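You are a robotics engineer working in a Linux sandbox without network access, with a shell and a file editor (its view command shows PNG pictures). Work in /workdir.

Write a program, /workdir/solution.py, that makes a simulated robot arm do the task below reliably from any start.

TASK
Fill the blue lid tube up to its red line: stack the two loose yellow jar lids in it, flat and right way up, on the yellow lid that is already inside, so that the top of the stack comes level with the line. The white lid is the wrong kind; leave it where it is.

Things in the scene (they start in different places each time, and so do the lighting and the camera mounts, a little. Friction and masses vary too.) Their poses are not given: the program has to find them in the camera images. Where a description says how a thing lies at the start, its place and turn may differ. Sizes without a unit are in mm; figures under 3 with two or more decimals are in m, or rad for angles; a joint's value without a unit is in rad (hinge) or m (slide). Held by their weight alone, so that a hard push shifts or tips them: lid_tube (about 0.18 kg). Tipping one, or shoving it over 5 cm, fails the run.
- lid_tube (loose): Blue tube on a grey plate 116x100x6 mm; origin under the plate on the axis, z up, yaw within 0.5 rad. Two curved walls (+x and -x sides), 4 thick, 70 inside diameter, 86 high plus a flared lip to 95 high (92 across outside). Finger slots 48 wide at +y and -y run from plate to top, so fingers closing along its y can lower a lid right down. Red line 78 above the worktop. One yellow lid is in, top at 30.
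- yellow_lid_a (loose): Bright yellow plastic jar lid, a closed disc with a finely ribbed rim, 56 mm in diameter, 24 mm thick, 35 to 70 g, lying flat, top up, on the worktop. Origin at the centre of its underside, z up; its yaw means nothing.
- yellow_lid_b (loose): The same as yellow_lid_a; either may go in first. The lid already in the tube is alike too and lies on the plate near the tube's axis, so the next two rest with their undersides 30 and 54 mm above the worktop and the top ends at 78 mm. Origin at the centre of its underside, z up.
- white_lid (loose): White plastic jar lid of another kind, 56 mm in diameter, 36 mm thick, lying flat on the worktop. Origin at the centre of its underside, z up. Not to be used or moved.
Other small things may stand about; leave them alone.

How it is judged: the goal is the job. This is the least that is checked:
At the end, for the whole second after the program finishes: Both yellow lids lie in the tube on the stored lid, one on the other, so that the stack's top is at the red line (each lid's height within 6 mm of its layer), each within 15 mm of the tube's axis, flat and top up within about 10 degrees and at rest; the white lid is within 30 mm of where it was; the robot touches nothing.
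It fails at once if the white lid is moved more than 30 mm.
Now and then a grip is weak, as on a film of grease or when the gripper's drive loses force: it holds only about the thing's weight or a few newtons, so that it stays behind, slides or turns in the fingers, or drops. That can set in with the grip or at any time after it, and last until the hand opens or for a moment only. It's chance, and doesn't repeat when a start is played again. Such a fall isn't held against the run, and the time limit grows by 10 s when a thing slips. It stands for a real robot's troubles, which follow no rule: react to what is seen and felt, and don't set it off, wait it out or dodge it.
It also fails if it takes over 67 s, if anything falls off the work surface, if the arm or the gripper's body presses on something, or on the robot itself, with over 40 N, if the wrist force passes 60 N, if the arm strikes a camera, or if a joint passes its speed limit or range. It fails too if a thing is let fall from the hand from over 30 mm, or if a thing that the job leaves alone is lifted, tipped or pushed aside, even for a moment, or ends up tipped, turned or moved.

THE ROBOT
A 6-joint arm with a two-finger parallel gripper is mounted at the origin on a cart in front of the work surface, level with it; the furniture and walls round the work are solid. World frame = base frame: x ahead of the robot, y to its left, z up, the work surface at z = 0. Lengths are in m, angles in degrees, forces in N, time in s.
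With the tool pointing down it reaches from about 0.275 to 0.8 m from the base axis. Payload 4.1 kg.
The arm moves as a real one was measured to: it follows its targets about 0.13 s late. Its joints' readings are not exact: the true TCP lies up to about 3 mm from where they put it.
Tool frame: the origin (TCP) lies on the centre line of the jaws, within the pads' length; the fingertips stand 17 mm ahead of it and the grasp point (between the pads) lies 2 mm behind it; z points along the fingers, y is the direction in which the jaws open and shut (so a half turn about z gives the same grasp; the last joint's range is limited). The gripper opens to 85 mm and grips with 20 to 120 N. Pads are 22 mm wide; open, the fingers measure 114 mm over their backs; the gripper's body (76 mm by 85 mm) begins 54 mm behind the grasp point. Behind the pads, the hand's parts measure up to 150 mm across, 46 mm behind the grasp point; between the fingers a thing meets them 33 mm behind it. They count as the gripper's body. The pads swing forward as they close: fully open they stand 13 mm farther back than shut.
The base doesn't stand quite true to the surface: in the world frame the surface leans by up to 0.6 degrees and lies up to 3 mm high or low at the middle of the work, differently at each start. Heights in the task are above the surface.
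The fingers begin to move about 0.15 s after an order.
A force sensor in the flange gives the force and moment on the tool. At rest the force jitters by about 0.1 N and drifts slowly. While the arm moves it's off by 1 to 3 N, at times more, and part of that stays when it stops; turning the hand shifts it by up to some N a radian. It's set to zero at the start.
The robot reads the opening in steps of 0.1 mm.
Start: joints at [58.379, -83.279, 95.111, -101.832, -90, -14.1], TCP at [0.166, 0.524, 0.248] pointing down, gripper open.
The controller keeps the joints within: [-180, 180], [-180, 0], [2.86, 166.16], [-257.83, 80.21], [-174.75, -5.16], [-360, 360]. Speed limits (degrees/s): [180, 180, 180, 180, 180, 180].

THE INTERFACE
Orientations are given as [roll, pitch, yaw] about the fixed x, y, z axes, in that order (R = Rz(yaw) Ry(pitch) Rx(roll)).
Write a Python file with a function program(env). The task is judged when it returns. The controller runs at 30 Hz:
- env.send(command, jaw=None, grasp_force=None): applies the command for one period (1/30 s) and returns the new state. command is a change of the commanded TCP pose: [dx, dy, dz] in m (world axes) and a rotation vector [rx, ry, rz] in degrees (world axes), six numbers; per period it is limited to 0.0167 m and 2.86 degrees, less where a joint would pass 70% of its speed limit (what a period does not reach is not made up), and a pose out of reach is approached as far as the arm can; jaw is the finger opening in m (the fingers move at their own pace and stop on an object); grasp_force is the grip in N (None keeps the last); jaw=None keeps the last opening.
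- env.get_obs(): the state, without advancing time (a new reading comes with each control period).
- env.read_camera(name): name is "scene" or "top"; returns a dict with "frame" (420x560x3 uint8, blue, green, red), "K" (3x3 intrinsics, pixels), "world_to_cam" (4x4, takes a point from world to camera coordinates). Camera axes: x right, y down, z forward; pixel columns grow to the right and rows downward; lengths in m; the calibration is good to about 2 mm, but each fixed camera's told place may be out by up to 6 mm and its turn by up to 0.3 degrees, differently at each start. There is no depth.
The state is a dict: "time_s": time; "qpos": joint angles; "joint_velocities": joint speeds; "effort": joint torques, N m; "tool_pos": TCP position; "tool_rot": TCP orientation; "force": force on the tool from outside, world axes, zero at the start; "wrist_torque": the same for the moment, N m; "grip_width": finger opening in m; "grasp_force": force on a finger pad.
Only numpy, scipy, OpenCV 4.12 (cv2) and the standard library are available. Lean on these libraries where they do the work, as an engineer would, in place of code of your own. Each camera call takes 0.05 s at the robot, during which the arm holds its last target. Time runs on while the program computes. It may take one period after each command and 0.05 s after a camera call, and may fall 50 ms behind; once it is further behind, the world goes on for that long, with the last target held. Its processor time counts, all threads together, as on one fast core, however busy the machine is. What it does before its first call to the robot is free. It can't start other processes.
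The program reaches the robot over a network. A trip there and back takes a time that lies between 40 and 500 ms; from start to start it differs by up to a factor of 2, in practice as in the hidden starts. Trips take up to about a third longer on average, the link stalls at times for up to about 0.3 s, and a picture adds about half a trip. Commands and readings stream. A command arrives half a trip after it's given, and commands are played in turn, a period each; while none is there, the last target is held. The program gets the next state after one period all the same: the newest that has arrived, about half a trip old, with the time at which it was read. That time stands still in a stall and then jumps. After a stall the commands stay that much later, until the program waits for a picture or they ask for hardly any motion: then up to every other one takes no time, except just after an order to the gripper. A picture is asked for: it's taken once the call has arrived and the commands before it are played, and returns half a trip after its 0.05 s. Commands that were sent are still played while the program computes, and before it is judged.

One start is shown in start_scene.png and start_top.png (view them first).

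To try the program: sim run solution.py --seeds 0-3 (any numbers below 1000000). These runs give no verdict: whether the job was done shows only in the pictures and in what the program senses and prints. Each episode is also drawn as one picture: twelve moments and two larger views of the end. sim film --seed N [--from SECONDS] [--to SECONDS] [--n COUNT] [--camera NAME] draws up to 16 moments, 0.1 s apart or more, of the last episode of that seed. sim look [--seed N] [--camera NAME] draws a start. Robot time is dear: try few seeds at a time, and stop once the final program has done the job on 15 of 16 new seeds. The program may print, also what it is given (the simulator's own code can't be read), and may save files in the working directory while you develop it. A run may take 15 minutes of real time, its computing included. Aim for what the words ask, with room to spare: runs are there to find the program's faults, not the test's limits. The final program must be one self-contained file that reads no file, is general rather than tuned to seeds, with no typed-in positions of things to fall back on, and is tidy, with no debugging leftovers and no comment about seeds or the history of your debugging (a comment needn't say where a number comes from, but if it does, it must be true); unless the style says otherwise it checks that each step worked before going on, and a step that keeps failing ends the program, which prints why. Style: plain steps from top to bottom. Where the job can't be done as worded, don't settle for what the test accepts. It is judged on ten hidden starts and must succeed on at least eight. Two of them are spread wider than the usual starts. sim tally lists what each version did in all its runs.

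View /workdir/start_scene.png

View /workdir/start_top.png

```bash
cd /workdir; ls -la; sim --help; sim run --help; sim look --help; sim film --help; nproc; python3 -V
```

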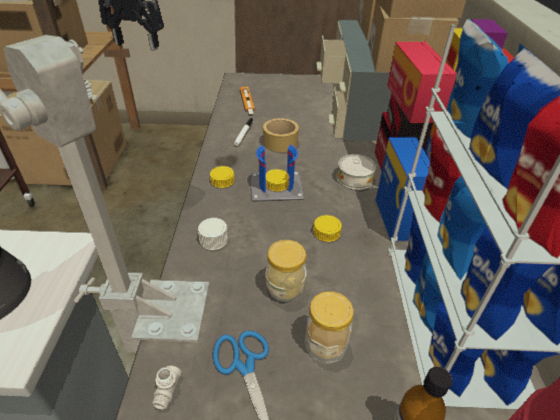

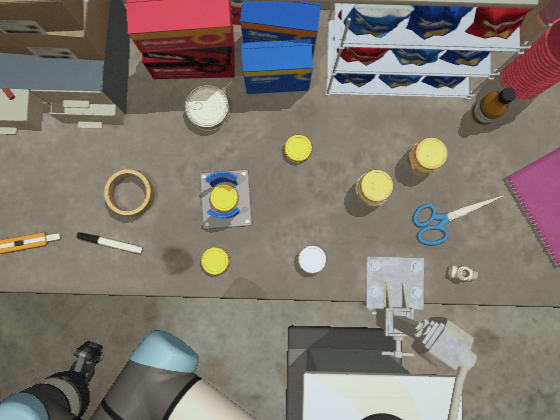

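```text
total 752
drwxr-xr-x  3 agent agent   4096 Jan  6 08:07 .
drwxr-xr-x 23 root  root    4096 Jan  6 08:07 ..
drwxr-xr-x  2 agent agent   4096 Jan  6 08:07 pics
-rw-r--r--  1 agent agent 392017 Jan  1  1970 start_scene.png
-rw-r--r--  1 agent agent 361869 Jan  1  1970 start_top.png
usage: sim [-h] {run,look,film,tally} ...

positional arguments:
  {run,look,film,tally}

options:
  -h, --help            show this help message and exit
usage: sim run [-h] [--seeds SEEDS] [--film] program

positional arguments:
  program

options:
  -h, --help     show this help message and exit
  --seeds SEEDS
  --film
usage: sim look [-h] [--seed SEED] [--camera CAMERA]

options:
  -h, --help       show this help message and exit
  --seed SEED
  --camera CAMERA
usage: sim film [-h] [--seed SEED] [--from START] [--to STOP] [--n N]
                [--camera CAMERA]

options:
  -h, --help       show this help message and exit
  --seed SEED
  --from START
  --to STOP
  --n N
  --camera CAMERA
4
Python 3.13.15
```

```bash
cd /workdir; for s in 1 2 3; do sim look --seed $s; done; ls pics
cat > probe.py <<'E'
import numpy as np, cv2, time
def program(env):
    o=env.get_obs(); print(o)
    import os
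    k=len([f for f in os.listdir('/workdir/data') if f.endswith('.npz')])
    d={}
    for n in ('top','scene'):
        c=env.read_camera(n); print(n,c['K'],c['world_to_cam'],np.linalg.inv(c['world_to_cam'])[:3,3], env.get_obs()['time_s'])
        for kk in ('frame','K','world_to_cam'): d[n+'_'+kk]=c[kk]
    np.savez(f'/workdir/data/s{k}.npz',**d)
E
mkdir -p data; sim run probe.py --seeds 0-1; ls data pics
```

```text
picture: /workdir/pics/look_1.png
picture: /workdir/pics/look_2.png
picture: /workdir/pics/look_3.png
look_1.png
look_2.png
look_3.png
seed 0: ran (1.61 s)
  peaks (forces smoothed over 0.04 s; joint_speed as a share of its limit): {'wrist_N': 0.02, 'joint_speed': 0.0}
  printed:
    {'time_s': 0.0, 'qpos': array([  58.37844056,  -83.27941552,   95.11145236, -101.83155975,
            -90.00021046,  -14.1009497 ]), 'joint_velocities': array([ 0.07626133, -0.05150062, -0.14088634, -0.0727601 , -0.10547621,
            0.01244291]), 'effort': array([-1.50942258e-02, -2.81805063e+01, -2.26573708e+01, -2.51125023e+00,
           -4.41681891e-03,  1.47381632e-03]), 'tool_pos': array([0.16556382, 0.52446736, 0.24830186]), 'tool_rot': array([1.79999912e+02, 5.13988903e-04, 7.24793903e+01]), 'force': array([0., 0., 0.]), 'wrist_torque': array([-4.54392508e-05, -6.39344776e-04,  3.86746304e-04]), 'grasp_force': 0.0, 'grip_width': 0.085396}
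    top [[654.26331699   0.         281.28890417]
     [  0.         654.26331699 204.53580262]
     [  0.           0.           1.        ]] [[ 0.00267421 -0.99998899 -0.00385473  0.23222916]
     [-0.99625363 -0.00233098 -0.08644811  0.51073861]
     [ 0.08643818  0.00407147 -0.9962489   1.30900426]
     [ 0.          0.          0.          1.        ]] [0.39505622 0.22808756 1.34914162] 0.125
    scene [[418.29706618   0.         273.75917908]
     [  0.         418.29706618 205.3021406 ]
     [  0.           0.           1.        ]] [[ 0.99963268  0.01146629 -0.02455677 -0.48221447]
     [-0.01241665 -0.61164099 -0.791038    0.16351856]
     [-0.0240902   0.79105235 -0.61127395  0.71764142]
     [ 0.          0.          0.          1.        ]] [ 0.50135582 -0.46214807  0.55618327] 0.2667
seed 1: ran (1.62 s)
  peaks (forces smoothed over 0.04 s; joint_speed as a share of its limit): {'wrist_N': 0.02, 'joint_speed': 0.0}
  printed:
    {'time_s': 0.0, 'qpos': array([  58.37844056,  -83.27941552,   95.11076481, -101.83224729,
            -90.00021046,  -14.10026216]), 'joint_velocities': array([-0.03283135,  0.03413722, -0.13771517, -0.02272788,  0.20169205,
            0.13876867]), 'effort': array([-2.70588217e-01, -2.78156301e+01, -2.27102133e+01, -2.52605763e+00,
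           -6.42180905e-03,  3.35159465e-03]), 'tool_pos': array([0.16556756, 0.52447342, 0.24830886]), 'tool_rot': array([ 1.79999577e+02, -8.19680374e-04,  7.24787027e+01]), 'force': array([0., 0., 0.]), 'wrist_torque': array([0.00741037, 0.00493996, 0.00279231]), 'grasp_force': 0.0, 'grip_width': 0.085396}
    top [[654.26331699   0.         281.28890417]
     [  0.         654.26331699 204.53580262]
     [  0.           0.           1.        ]] [[-0.01923616 -0.99979637  0.00609763  0.22521301]
     [-0.99836688  0.01887982 -0.05391771  0.47317789]
     [ 0.05379161 -0.00712485 -0.99852676  1.32037023]
     [ 0.          0.          0.          1.        ]] [0.40571252 0.22564108 1.34256442] 0.1167
    scene [[418.29706618   0.         273.75917908]
     [  0.         418.29706618 205.3021406 ]
     [  0.           0.           1.        ]] [[ 0.99994746 -0.00524124 -0.00880906 -0.519415  ]
     [-0.01015896 -0.62125085 -0.7835459   0.17052261]
     [-0.00136589  0.78359423 -0.62127145  0.69368199]
     [ 0.          0.          0.          1.        ]] [ 0.52206753 -0.44035026  0.56000155] 0.2917
2 run
data:
s0.npz

pics:
look_1.png
look_2.png
look_3.png
```

View /workdir/pics/look_1.png

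View /workdir/pics/look_2.png

View /workdir/pics/look_3.png

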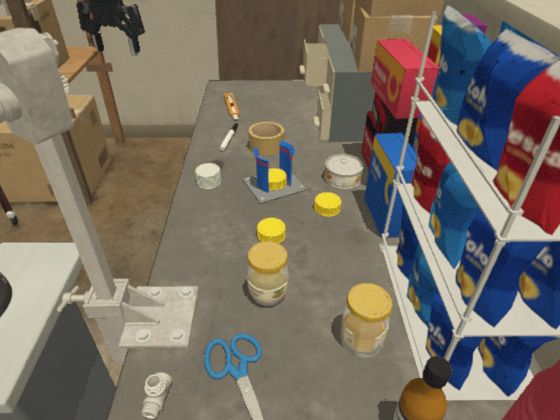

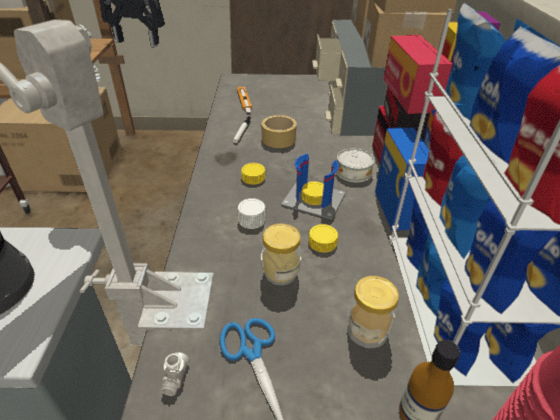

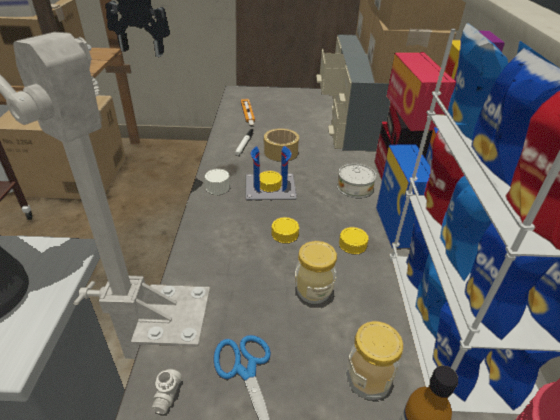

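```bash
cd /workdir; rm data/*; cat > probe.py <<'E'
import numpy as np
def program(env):
    d={}
    for n in ('top','scene'):
        c=env.read_camera(n)
        for kk in ('frame','K','world_to_cam'): d[n+'_'+kk]=c[kk]
    print(env.get_obs()['time_s'])
    np.savez('/workdir/data/cur.npz',**d)
E
for s in $(seq 0 13); do sim run probe.py --seeds $s | grep -v peaks | tr '\n' ' '; echo; mv data/cur.npz data/s$s.npz; done
cat > mont.py <<'E'
import numpy as np, cv2
ims=[np.load(f'data/s{i}.npz')['top_frame'][60:320,120:460] for i in range(12)]
m=np.vstack([np.hstack(ims[i:i+4]) for i in range(0,12,4)])
cv2.imwrite('pics/m.png',cv2.resize(m,None,fx=1.4,fy=1.4,interpolation=cv2.INTER_CUBIC))
ims=[np.load(f'data/s{i}.npz')['scene_frame'][90:320,130:440] for i in range(12)]
m=np.vstack([np.hstack(ims[i:i+4]) for i in range(0,12,4)])
cv2.imwrite('pics/m2.png',cv2.resize(m,None,fx=1.5,fy=1.5,interpolation=cv2.INTER_CUBIC))
E
python3 mont.py
```

View /workdir/pics/m.png

View /workdir/pics/m2.png

```text
seed 0: ran (1.61 s)   printed:     0.2667 1 run 
seed 1: ran (1.62 s)   printed:     0.2917 1 run 
seed 2: ran (1.55 s)   printed:     0.225 1 run 
seed 3: ran (1.58 s)   printed:     0.25 1 run 
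seed 4: ran (1.63 s)   printed:     0.2917 1 run 
seed 5: ran (1.57 s)   printed:     0.2417 1 run 
seed 6: ran (1.59 s)   printed:     0.2583 1 run 
seed 7: ran (1.65 s)   printed:     0.3083 1 run 
seed 8: ran (1.55 s)   printed:     0.225 1 run 
seed 9: ran (1.56 s)   printed:     0.2333 1 run 
seed 10: ran (1.57 s)   printed:     0.2417 1 run 
seed 11: ran (1.58 s)   printed:     0.2583 1 run 
seed 12: ran (1.54 s)   printed:     0.2167 1 run 
seed 13: ran (1.56 s)   printed:     0.2333 1 run
```

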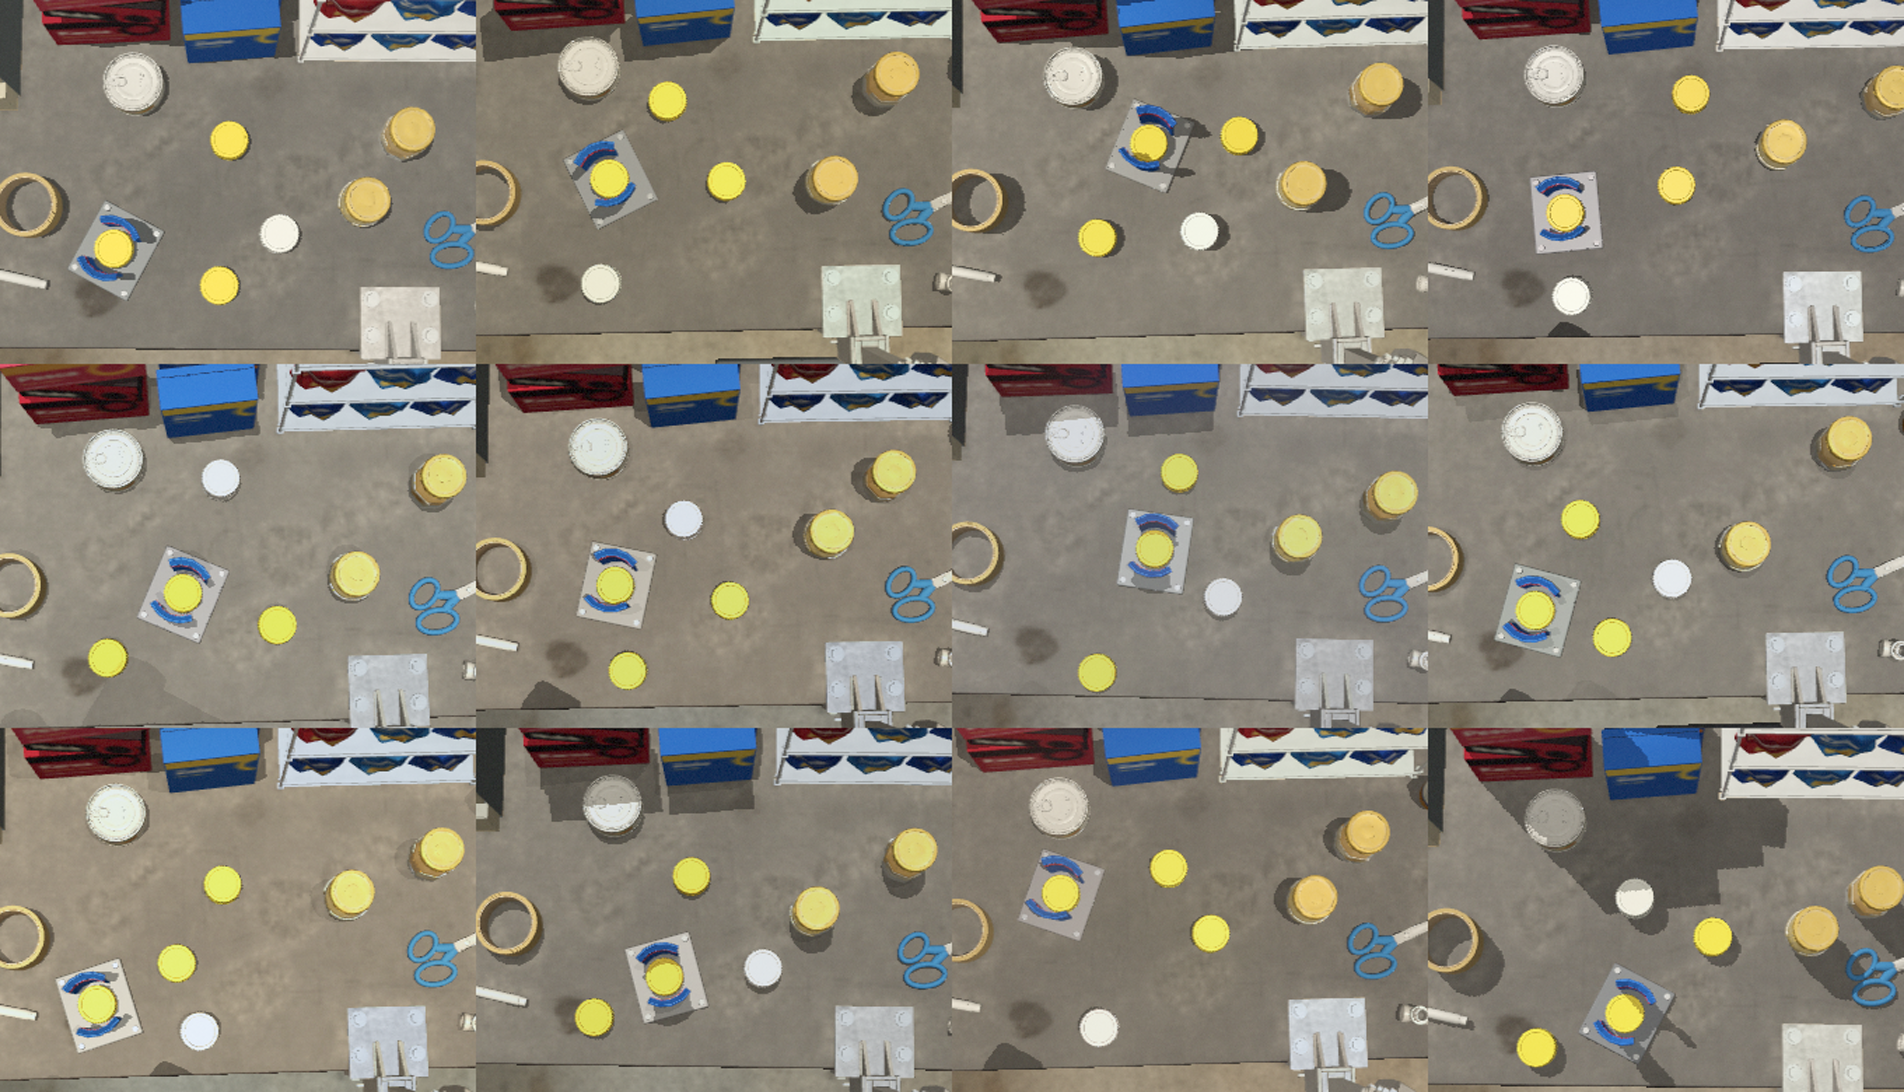

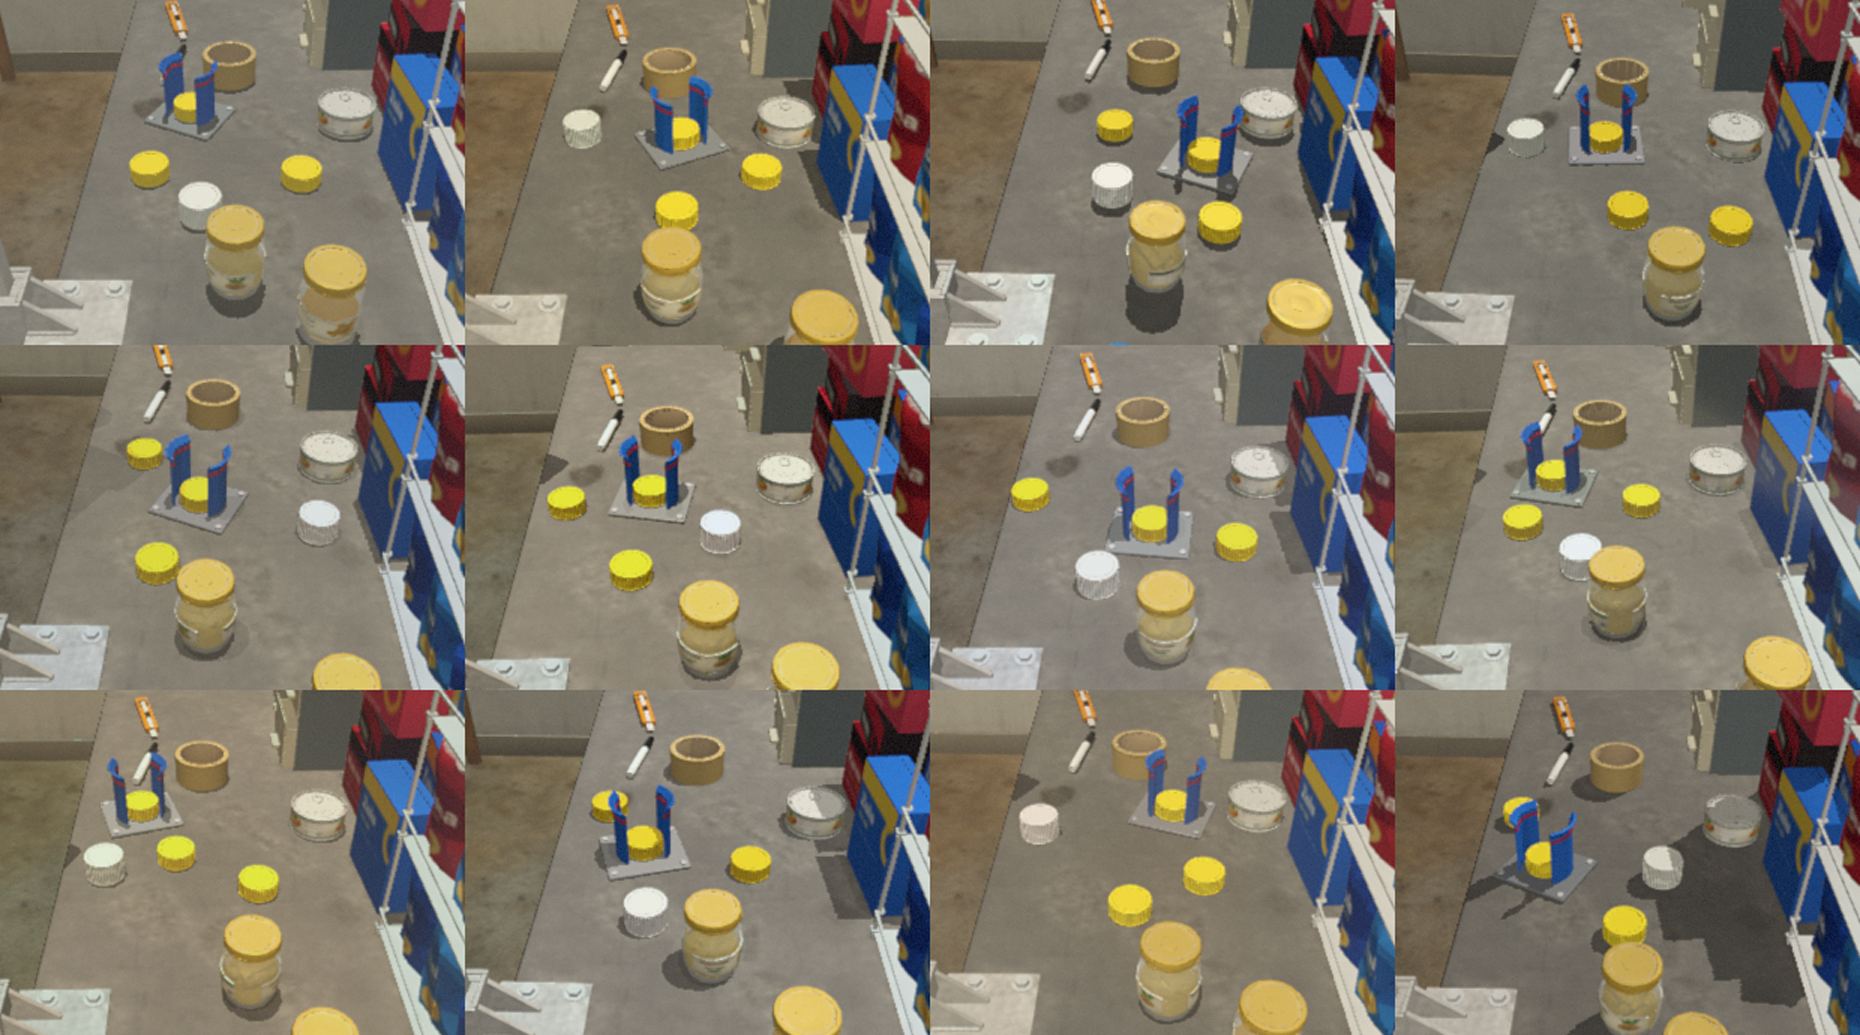

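```bash
cd /workdir; cat > z.py <<'E'
import numpy as np, cv2
rows=[]
def proj(d,n,P):
    T=d[n+'_world_to_cam'];p=d[n+'_K']@(T[:3,:3]@P+T[:3,3]);return p[:2]/p[2]
def back(d,n,uv,z):
    T=np.linalg.inv(d[n+'_world_to_cam']);r=T[:3,:3]@np.linalg.solve(d[n+'_K'],[*uv,1]);return T[:3,3]+r*(z-T[2,3])/r[2]
tiles=[];t2=[]
for i in range(14):
    d=np.load(f'data/s{i}.npz');f=d['top_frame'];h=cv2.cvtColor(f,cv2.COLOR_BGR2HSV)
    m=cv2.inRange(h,(18,90,60),(42,255,255));m=cv2.morphologyEx(m,cv2.MORPH_OPEN,np.ones((3,3)))
    n,l,st,c=cv2.connectedComponentsWithStats(m)
    b=cv2.inRange(h,(100,120,40),(130,255,255))
    print('seed',i)
    best=None
    for k in range(1,n):
        if 300<st[k,4]<1500:
            P=back(d,'top',c[k],.024);u,v=c[k].astype(int)
            nb=(b[max(v-30,0):v+30,max(u-30,0):u+30]>0).sum()
            print('  ',st[k,2:],P.round(3),np.median(h[l==k],0),nb)
            if .3<P[0]<.7 and (best is None or nb>best[0]): best=(nb,u,v,P)
    _,u,v,P=best
    tiles.append(cv2.resize(f[v-40:v+40,u-40:u+40],None,fx=5,fy=5,interpolation=cv2.INTER_NEAREST))
    u,v=proj(d,'scene',P+[0,0,.02]).astype(int)
    t2.append(cv2.resize(d['scene_frame'][v-40:v+40,u-40:u+40],None,fx=5,fy=5,interpolation=cv2.INTER_NEAREST))
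s=[0,2,6,11]
cv2.imwrite('pics/m.png',np.vstack([np.hstack([tiles[i] for i in s]),np.hstack([t2[i] for i in s])]))
E
python3 z.py
```

View /workdir/pics/m.png

```text
seed 0
   [ 36  36 989] [ 0.615 -0.034  0.024] [ 22. 126. 222.] 0
   [ 28  29 623] [0.601 0.229 0.024] [ 26. 158. 250.] 0
   [ 38  43 368] [0.492 0.495 0.024] [ 21. 107. 161.] 0
   [ 34  34 875] [0.514 0.03  0.024] [ 22. 126. 226.] 0
   [ 29  28 632] [0.443 0.396 0.024] [ 26. 153. 254.] 371
   [ 28  28 618] [0.391 0.243 0.024] [ 26. 154. 253.] 0
seed 1
   [  39   35 1012] [ 0.656 -0.065  0.024] [ 22. 135. 225.] 0
   [ 28  29 639] [0.625 0.264 0.024] [ 28. 157. 239.] 0
   [ 36  34 952] [0.507 0.026 0.024] [ 22. 133. 230.] 0
   [ 50  46 556] [0.489 0.518 0.024] [ 20. 115. 195.] 0
   [ 27  28 599] [0.515 0.35  0.024] [ 28. 157. 239.] 436
   [ 28  28 623] [0.507 0.181 0.024] [ 29. 153. 239.] 0
seed 2
   [ 36  36 963] [ 0.657 -0.081  0.024] [ 22. 130. 221.] 0
   [ 27  28 604] [0.591 0.128 0.024] [ 26. 166. 242.] 0
   [ 27  26 576] [0.584 0.262 0.024] [ 26. 163. 242.] 433
   [ 34  33 872] [0.516 0.036 0.024] [ 22. 130. 225.] 0
   [ 33  45 371] [0.497 0.496 0.024] [ 20. 109. 188.] 0
   [ 28  28 611] [0.446 0.341 0.024] [ 27. 155. 242.] 0
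seed 3
   [ 39  35 996] [ 0.652 -0.134  0.024] [ 22.  126.  217.5] 0
   [ 27  28 607] [0.65  0.165 0.024] [ 25. 148. 245.] 0
   [ 35  34 863] [0.576 0.03  0.024] [ 22. 123. 232.] 0
   [ 27  27 593] [0.515 0.188 0.024] [ 25. 136. 249.] 0
   [ 33  42 342] [0.488 0.487 0.024] [ 20. 106. 164.] 0
   [ 27  27 579] [0.477 0.351 0.024] [ 25. 135. 249.] 357
seed 4
   [ 36  37 931] [ 0.632 -0.104  0.024] [ 27. 114. 224.] 0
   [ 35  31 738] [0.495 0.029 0.024] [ 29. 108. 226.] 0
   [ 28  42 313] [0.486 0.49  0.024] [ 21. 108. 108.] 0
   [ 27  28 601] [0.478 0.276 0.024] [ 31. 147. 233.] 341
   [ 28  27 609] [0.428 0.142 0.024] [ 31. 148. 233.] 0
   [ 29  28 644] [0.389 0.385 0.024] [ 31. 148. 233.] 0
seed 5
   [ 37  35 900] [ 0.632 -0.065  0.024] [ 29. 115. 216.] 0
   [ 34  34 817] [0.544 0.029 0.024] [ 30. 111. 219.] 0
   [ 33  46 361] [0.493 0.496 0.024] [ 23. 104. 194.] 0
   [ 27  27 580] [0.474 0.347 0.024] [ 32. 137. 225.] 342
   [ 27  28 590] [0.448 0.178 0.024] [ 32. 131. 225.] 0
   [ 28  28 601] [0.349 0.329 0.024] [ 32. 133. 225.] 0
seed 6
   [ 27  28 596] [0.629 0.213 0.024] [ 31. 128. 217.] 0
   [ 33  35 824] [ 0.601 -0.101  0.024] [ 28. 109. 213.] 0
   [ 33  30 670] [0.533 0.036 0.024] [ 31. 103. 216.] 0
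   [ 26  27 576] [0.514 0.247 0.024] [ 31. 125. 217.] 285
   [ 28  27 606] [0.331 0.326 0.024] [ 31. 134. 218.] 0
seed 7
   [  37   36 1000] [ 0.666 -0.085  0.024] [ 24. 119. 226.] 0
   [ 28  28 624] [0.556 0.303 0.024] [ 31. 142. 234.] 0
   [ 34  34 827] [0.517 0.064 0.024] [ 26. 113. 229.] 0
   [ 35  43 348] [0.488 0.494 0.024] [ 21.  107.5 163.5] 0
   [ 28  28 623] [0.426 0.369 0.024] [ 31. 140. 234.] 358
   [ 28  27 611] [0.386 0.26  0.024] [ 31. 138. 234.] 0
seed 8
   [ 38  35 955] [ 0.611 -0.108  0.024] [ 27. 117. 228.] 0
   [ 28  28 611] [0.571 0.214 0.024] [ 32. 137. 239.] 0
   [ 36  34 859] [0.552 0.027 0.024] [ 29. 113. 230.] 0
   [ 38  46 403] [0.495 0.496 0.024] [ 23. 101. 206.] 6
   [ 28  28 614] [0.457 0.284 0.024] [ 32. 130. 239.] 0
   [ 28  27 611] [0.401 0.4   0.024] [ 32. 129. 239.] 357
seed 9
   [ 38  35 930] [ 0.62  -0.072  0.024] [ 26. 118. 220.] 0
   [ 27  28 597] [0.582 0.254 0.024] [ 30. 147. 225.] 0
   [ 34  34 823] [0.533 0.07  0.024] [ 28. 112. 222.] 0
   [ 39  41 361] [0.493 0.498 0.024] [ 21. 109. 165.] 0
   [ 27  28 581] [0.433 0.292 0.024] [ 30. 149. 224.] 339
   [ 29  28 628] [0.373 0.393 0.024] [ 30. 151. 222.] 0
seed 10
   [ 35  34 910] [ 0.629 -0.083  0.024] [ 22. 131. 223.] 0
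   [ 27  27 596] [0.586 0.213 0.024] [ 28. 150. 237.] 0
   [ 28  27 590] [0.553 0.373 0.024] [ 28. 150. 236.] 310
   [ 35  33 902] [ 0.535 -0.001  0.024] [ 22. 129. 230.] 15
   [ 49  45 524] [0.496 0.514 0.024] [ 20. 109. 193.] 0
   [ 28  28 600] [0.487 0.153 0.024] [ 30. 141. 237.] 0
seed 11
   [  36   36 1005] [ 0.572 -0.101  0.024] [ 22. 129. 218.] 0
   [ 36  34 949] [ 0.513 -0.006  0.024] [ 22. 129. 220.] 38
   [ 34  42 352] [0.478 0.49  0.024] [ 20. 110. 151.] 0
   [ 27  28 613] [0.502 0.139 0.024] [ 28. 162. 244.] 0
   [ 28  28 616] [0.391 0.264 0.024] [ 28. 162. 244.] 337
   [ 30  28 661] [0.342 0.388 0.024] [ 28. 163. 243.] 0
seed 12
   [ 37  34 894] [ 0.607 -0.089  0.024] [ 25.5 116.  223. ] 0
   [ 35  33 809] [0.529 0.028 0.024] [ 27. 111. 225.] 0
   [ 34  38 319] [0.486 0.497 0.024] [ 21. 108. 156.] 0
   [ 27  27 585] [0.468 0.17  0.024] [ 31. 141. 230.] 0
   [ 28  27 579] [0.459 0.334 0.024] [ 31. 145. 230.] 335
   [ 27  27 591] [0.354 0.259 0.024] [ 31. 142. 230.] 0
seed 13
   [ 37  36 970] [ 0.644 -0.071  0.024] [ 22. 124. 219.] 0
   [ 28  29 631] [0.613 0.099 0.024] [ 28. 141. 234.] 0
   [ 34  33 870] [0.514 0.048 0.024] [ 23. 121. 231.] 0
   [ 36  42 361] [0.492 0.496 0.024] [ 21. 104. 160.] 0
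   [ 27  27 597] [0.515 0.341 0.024] [ 28. 139. 235.] 324
   [ 28  28 625] [0.376 0.293 0.024] [ 29. 135. 235.] 0
```

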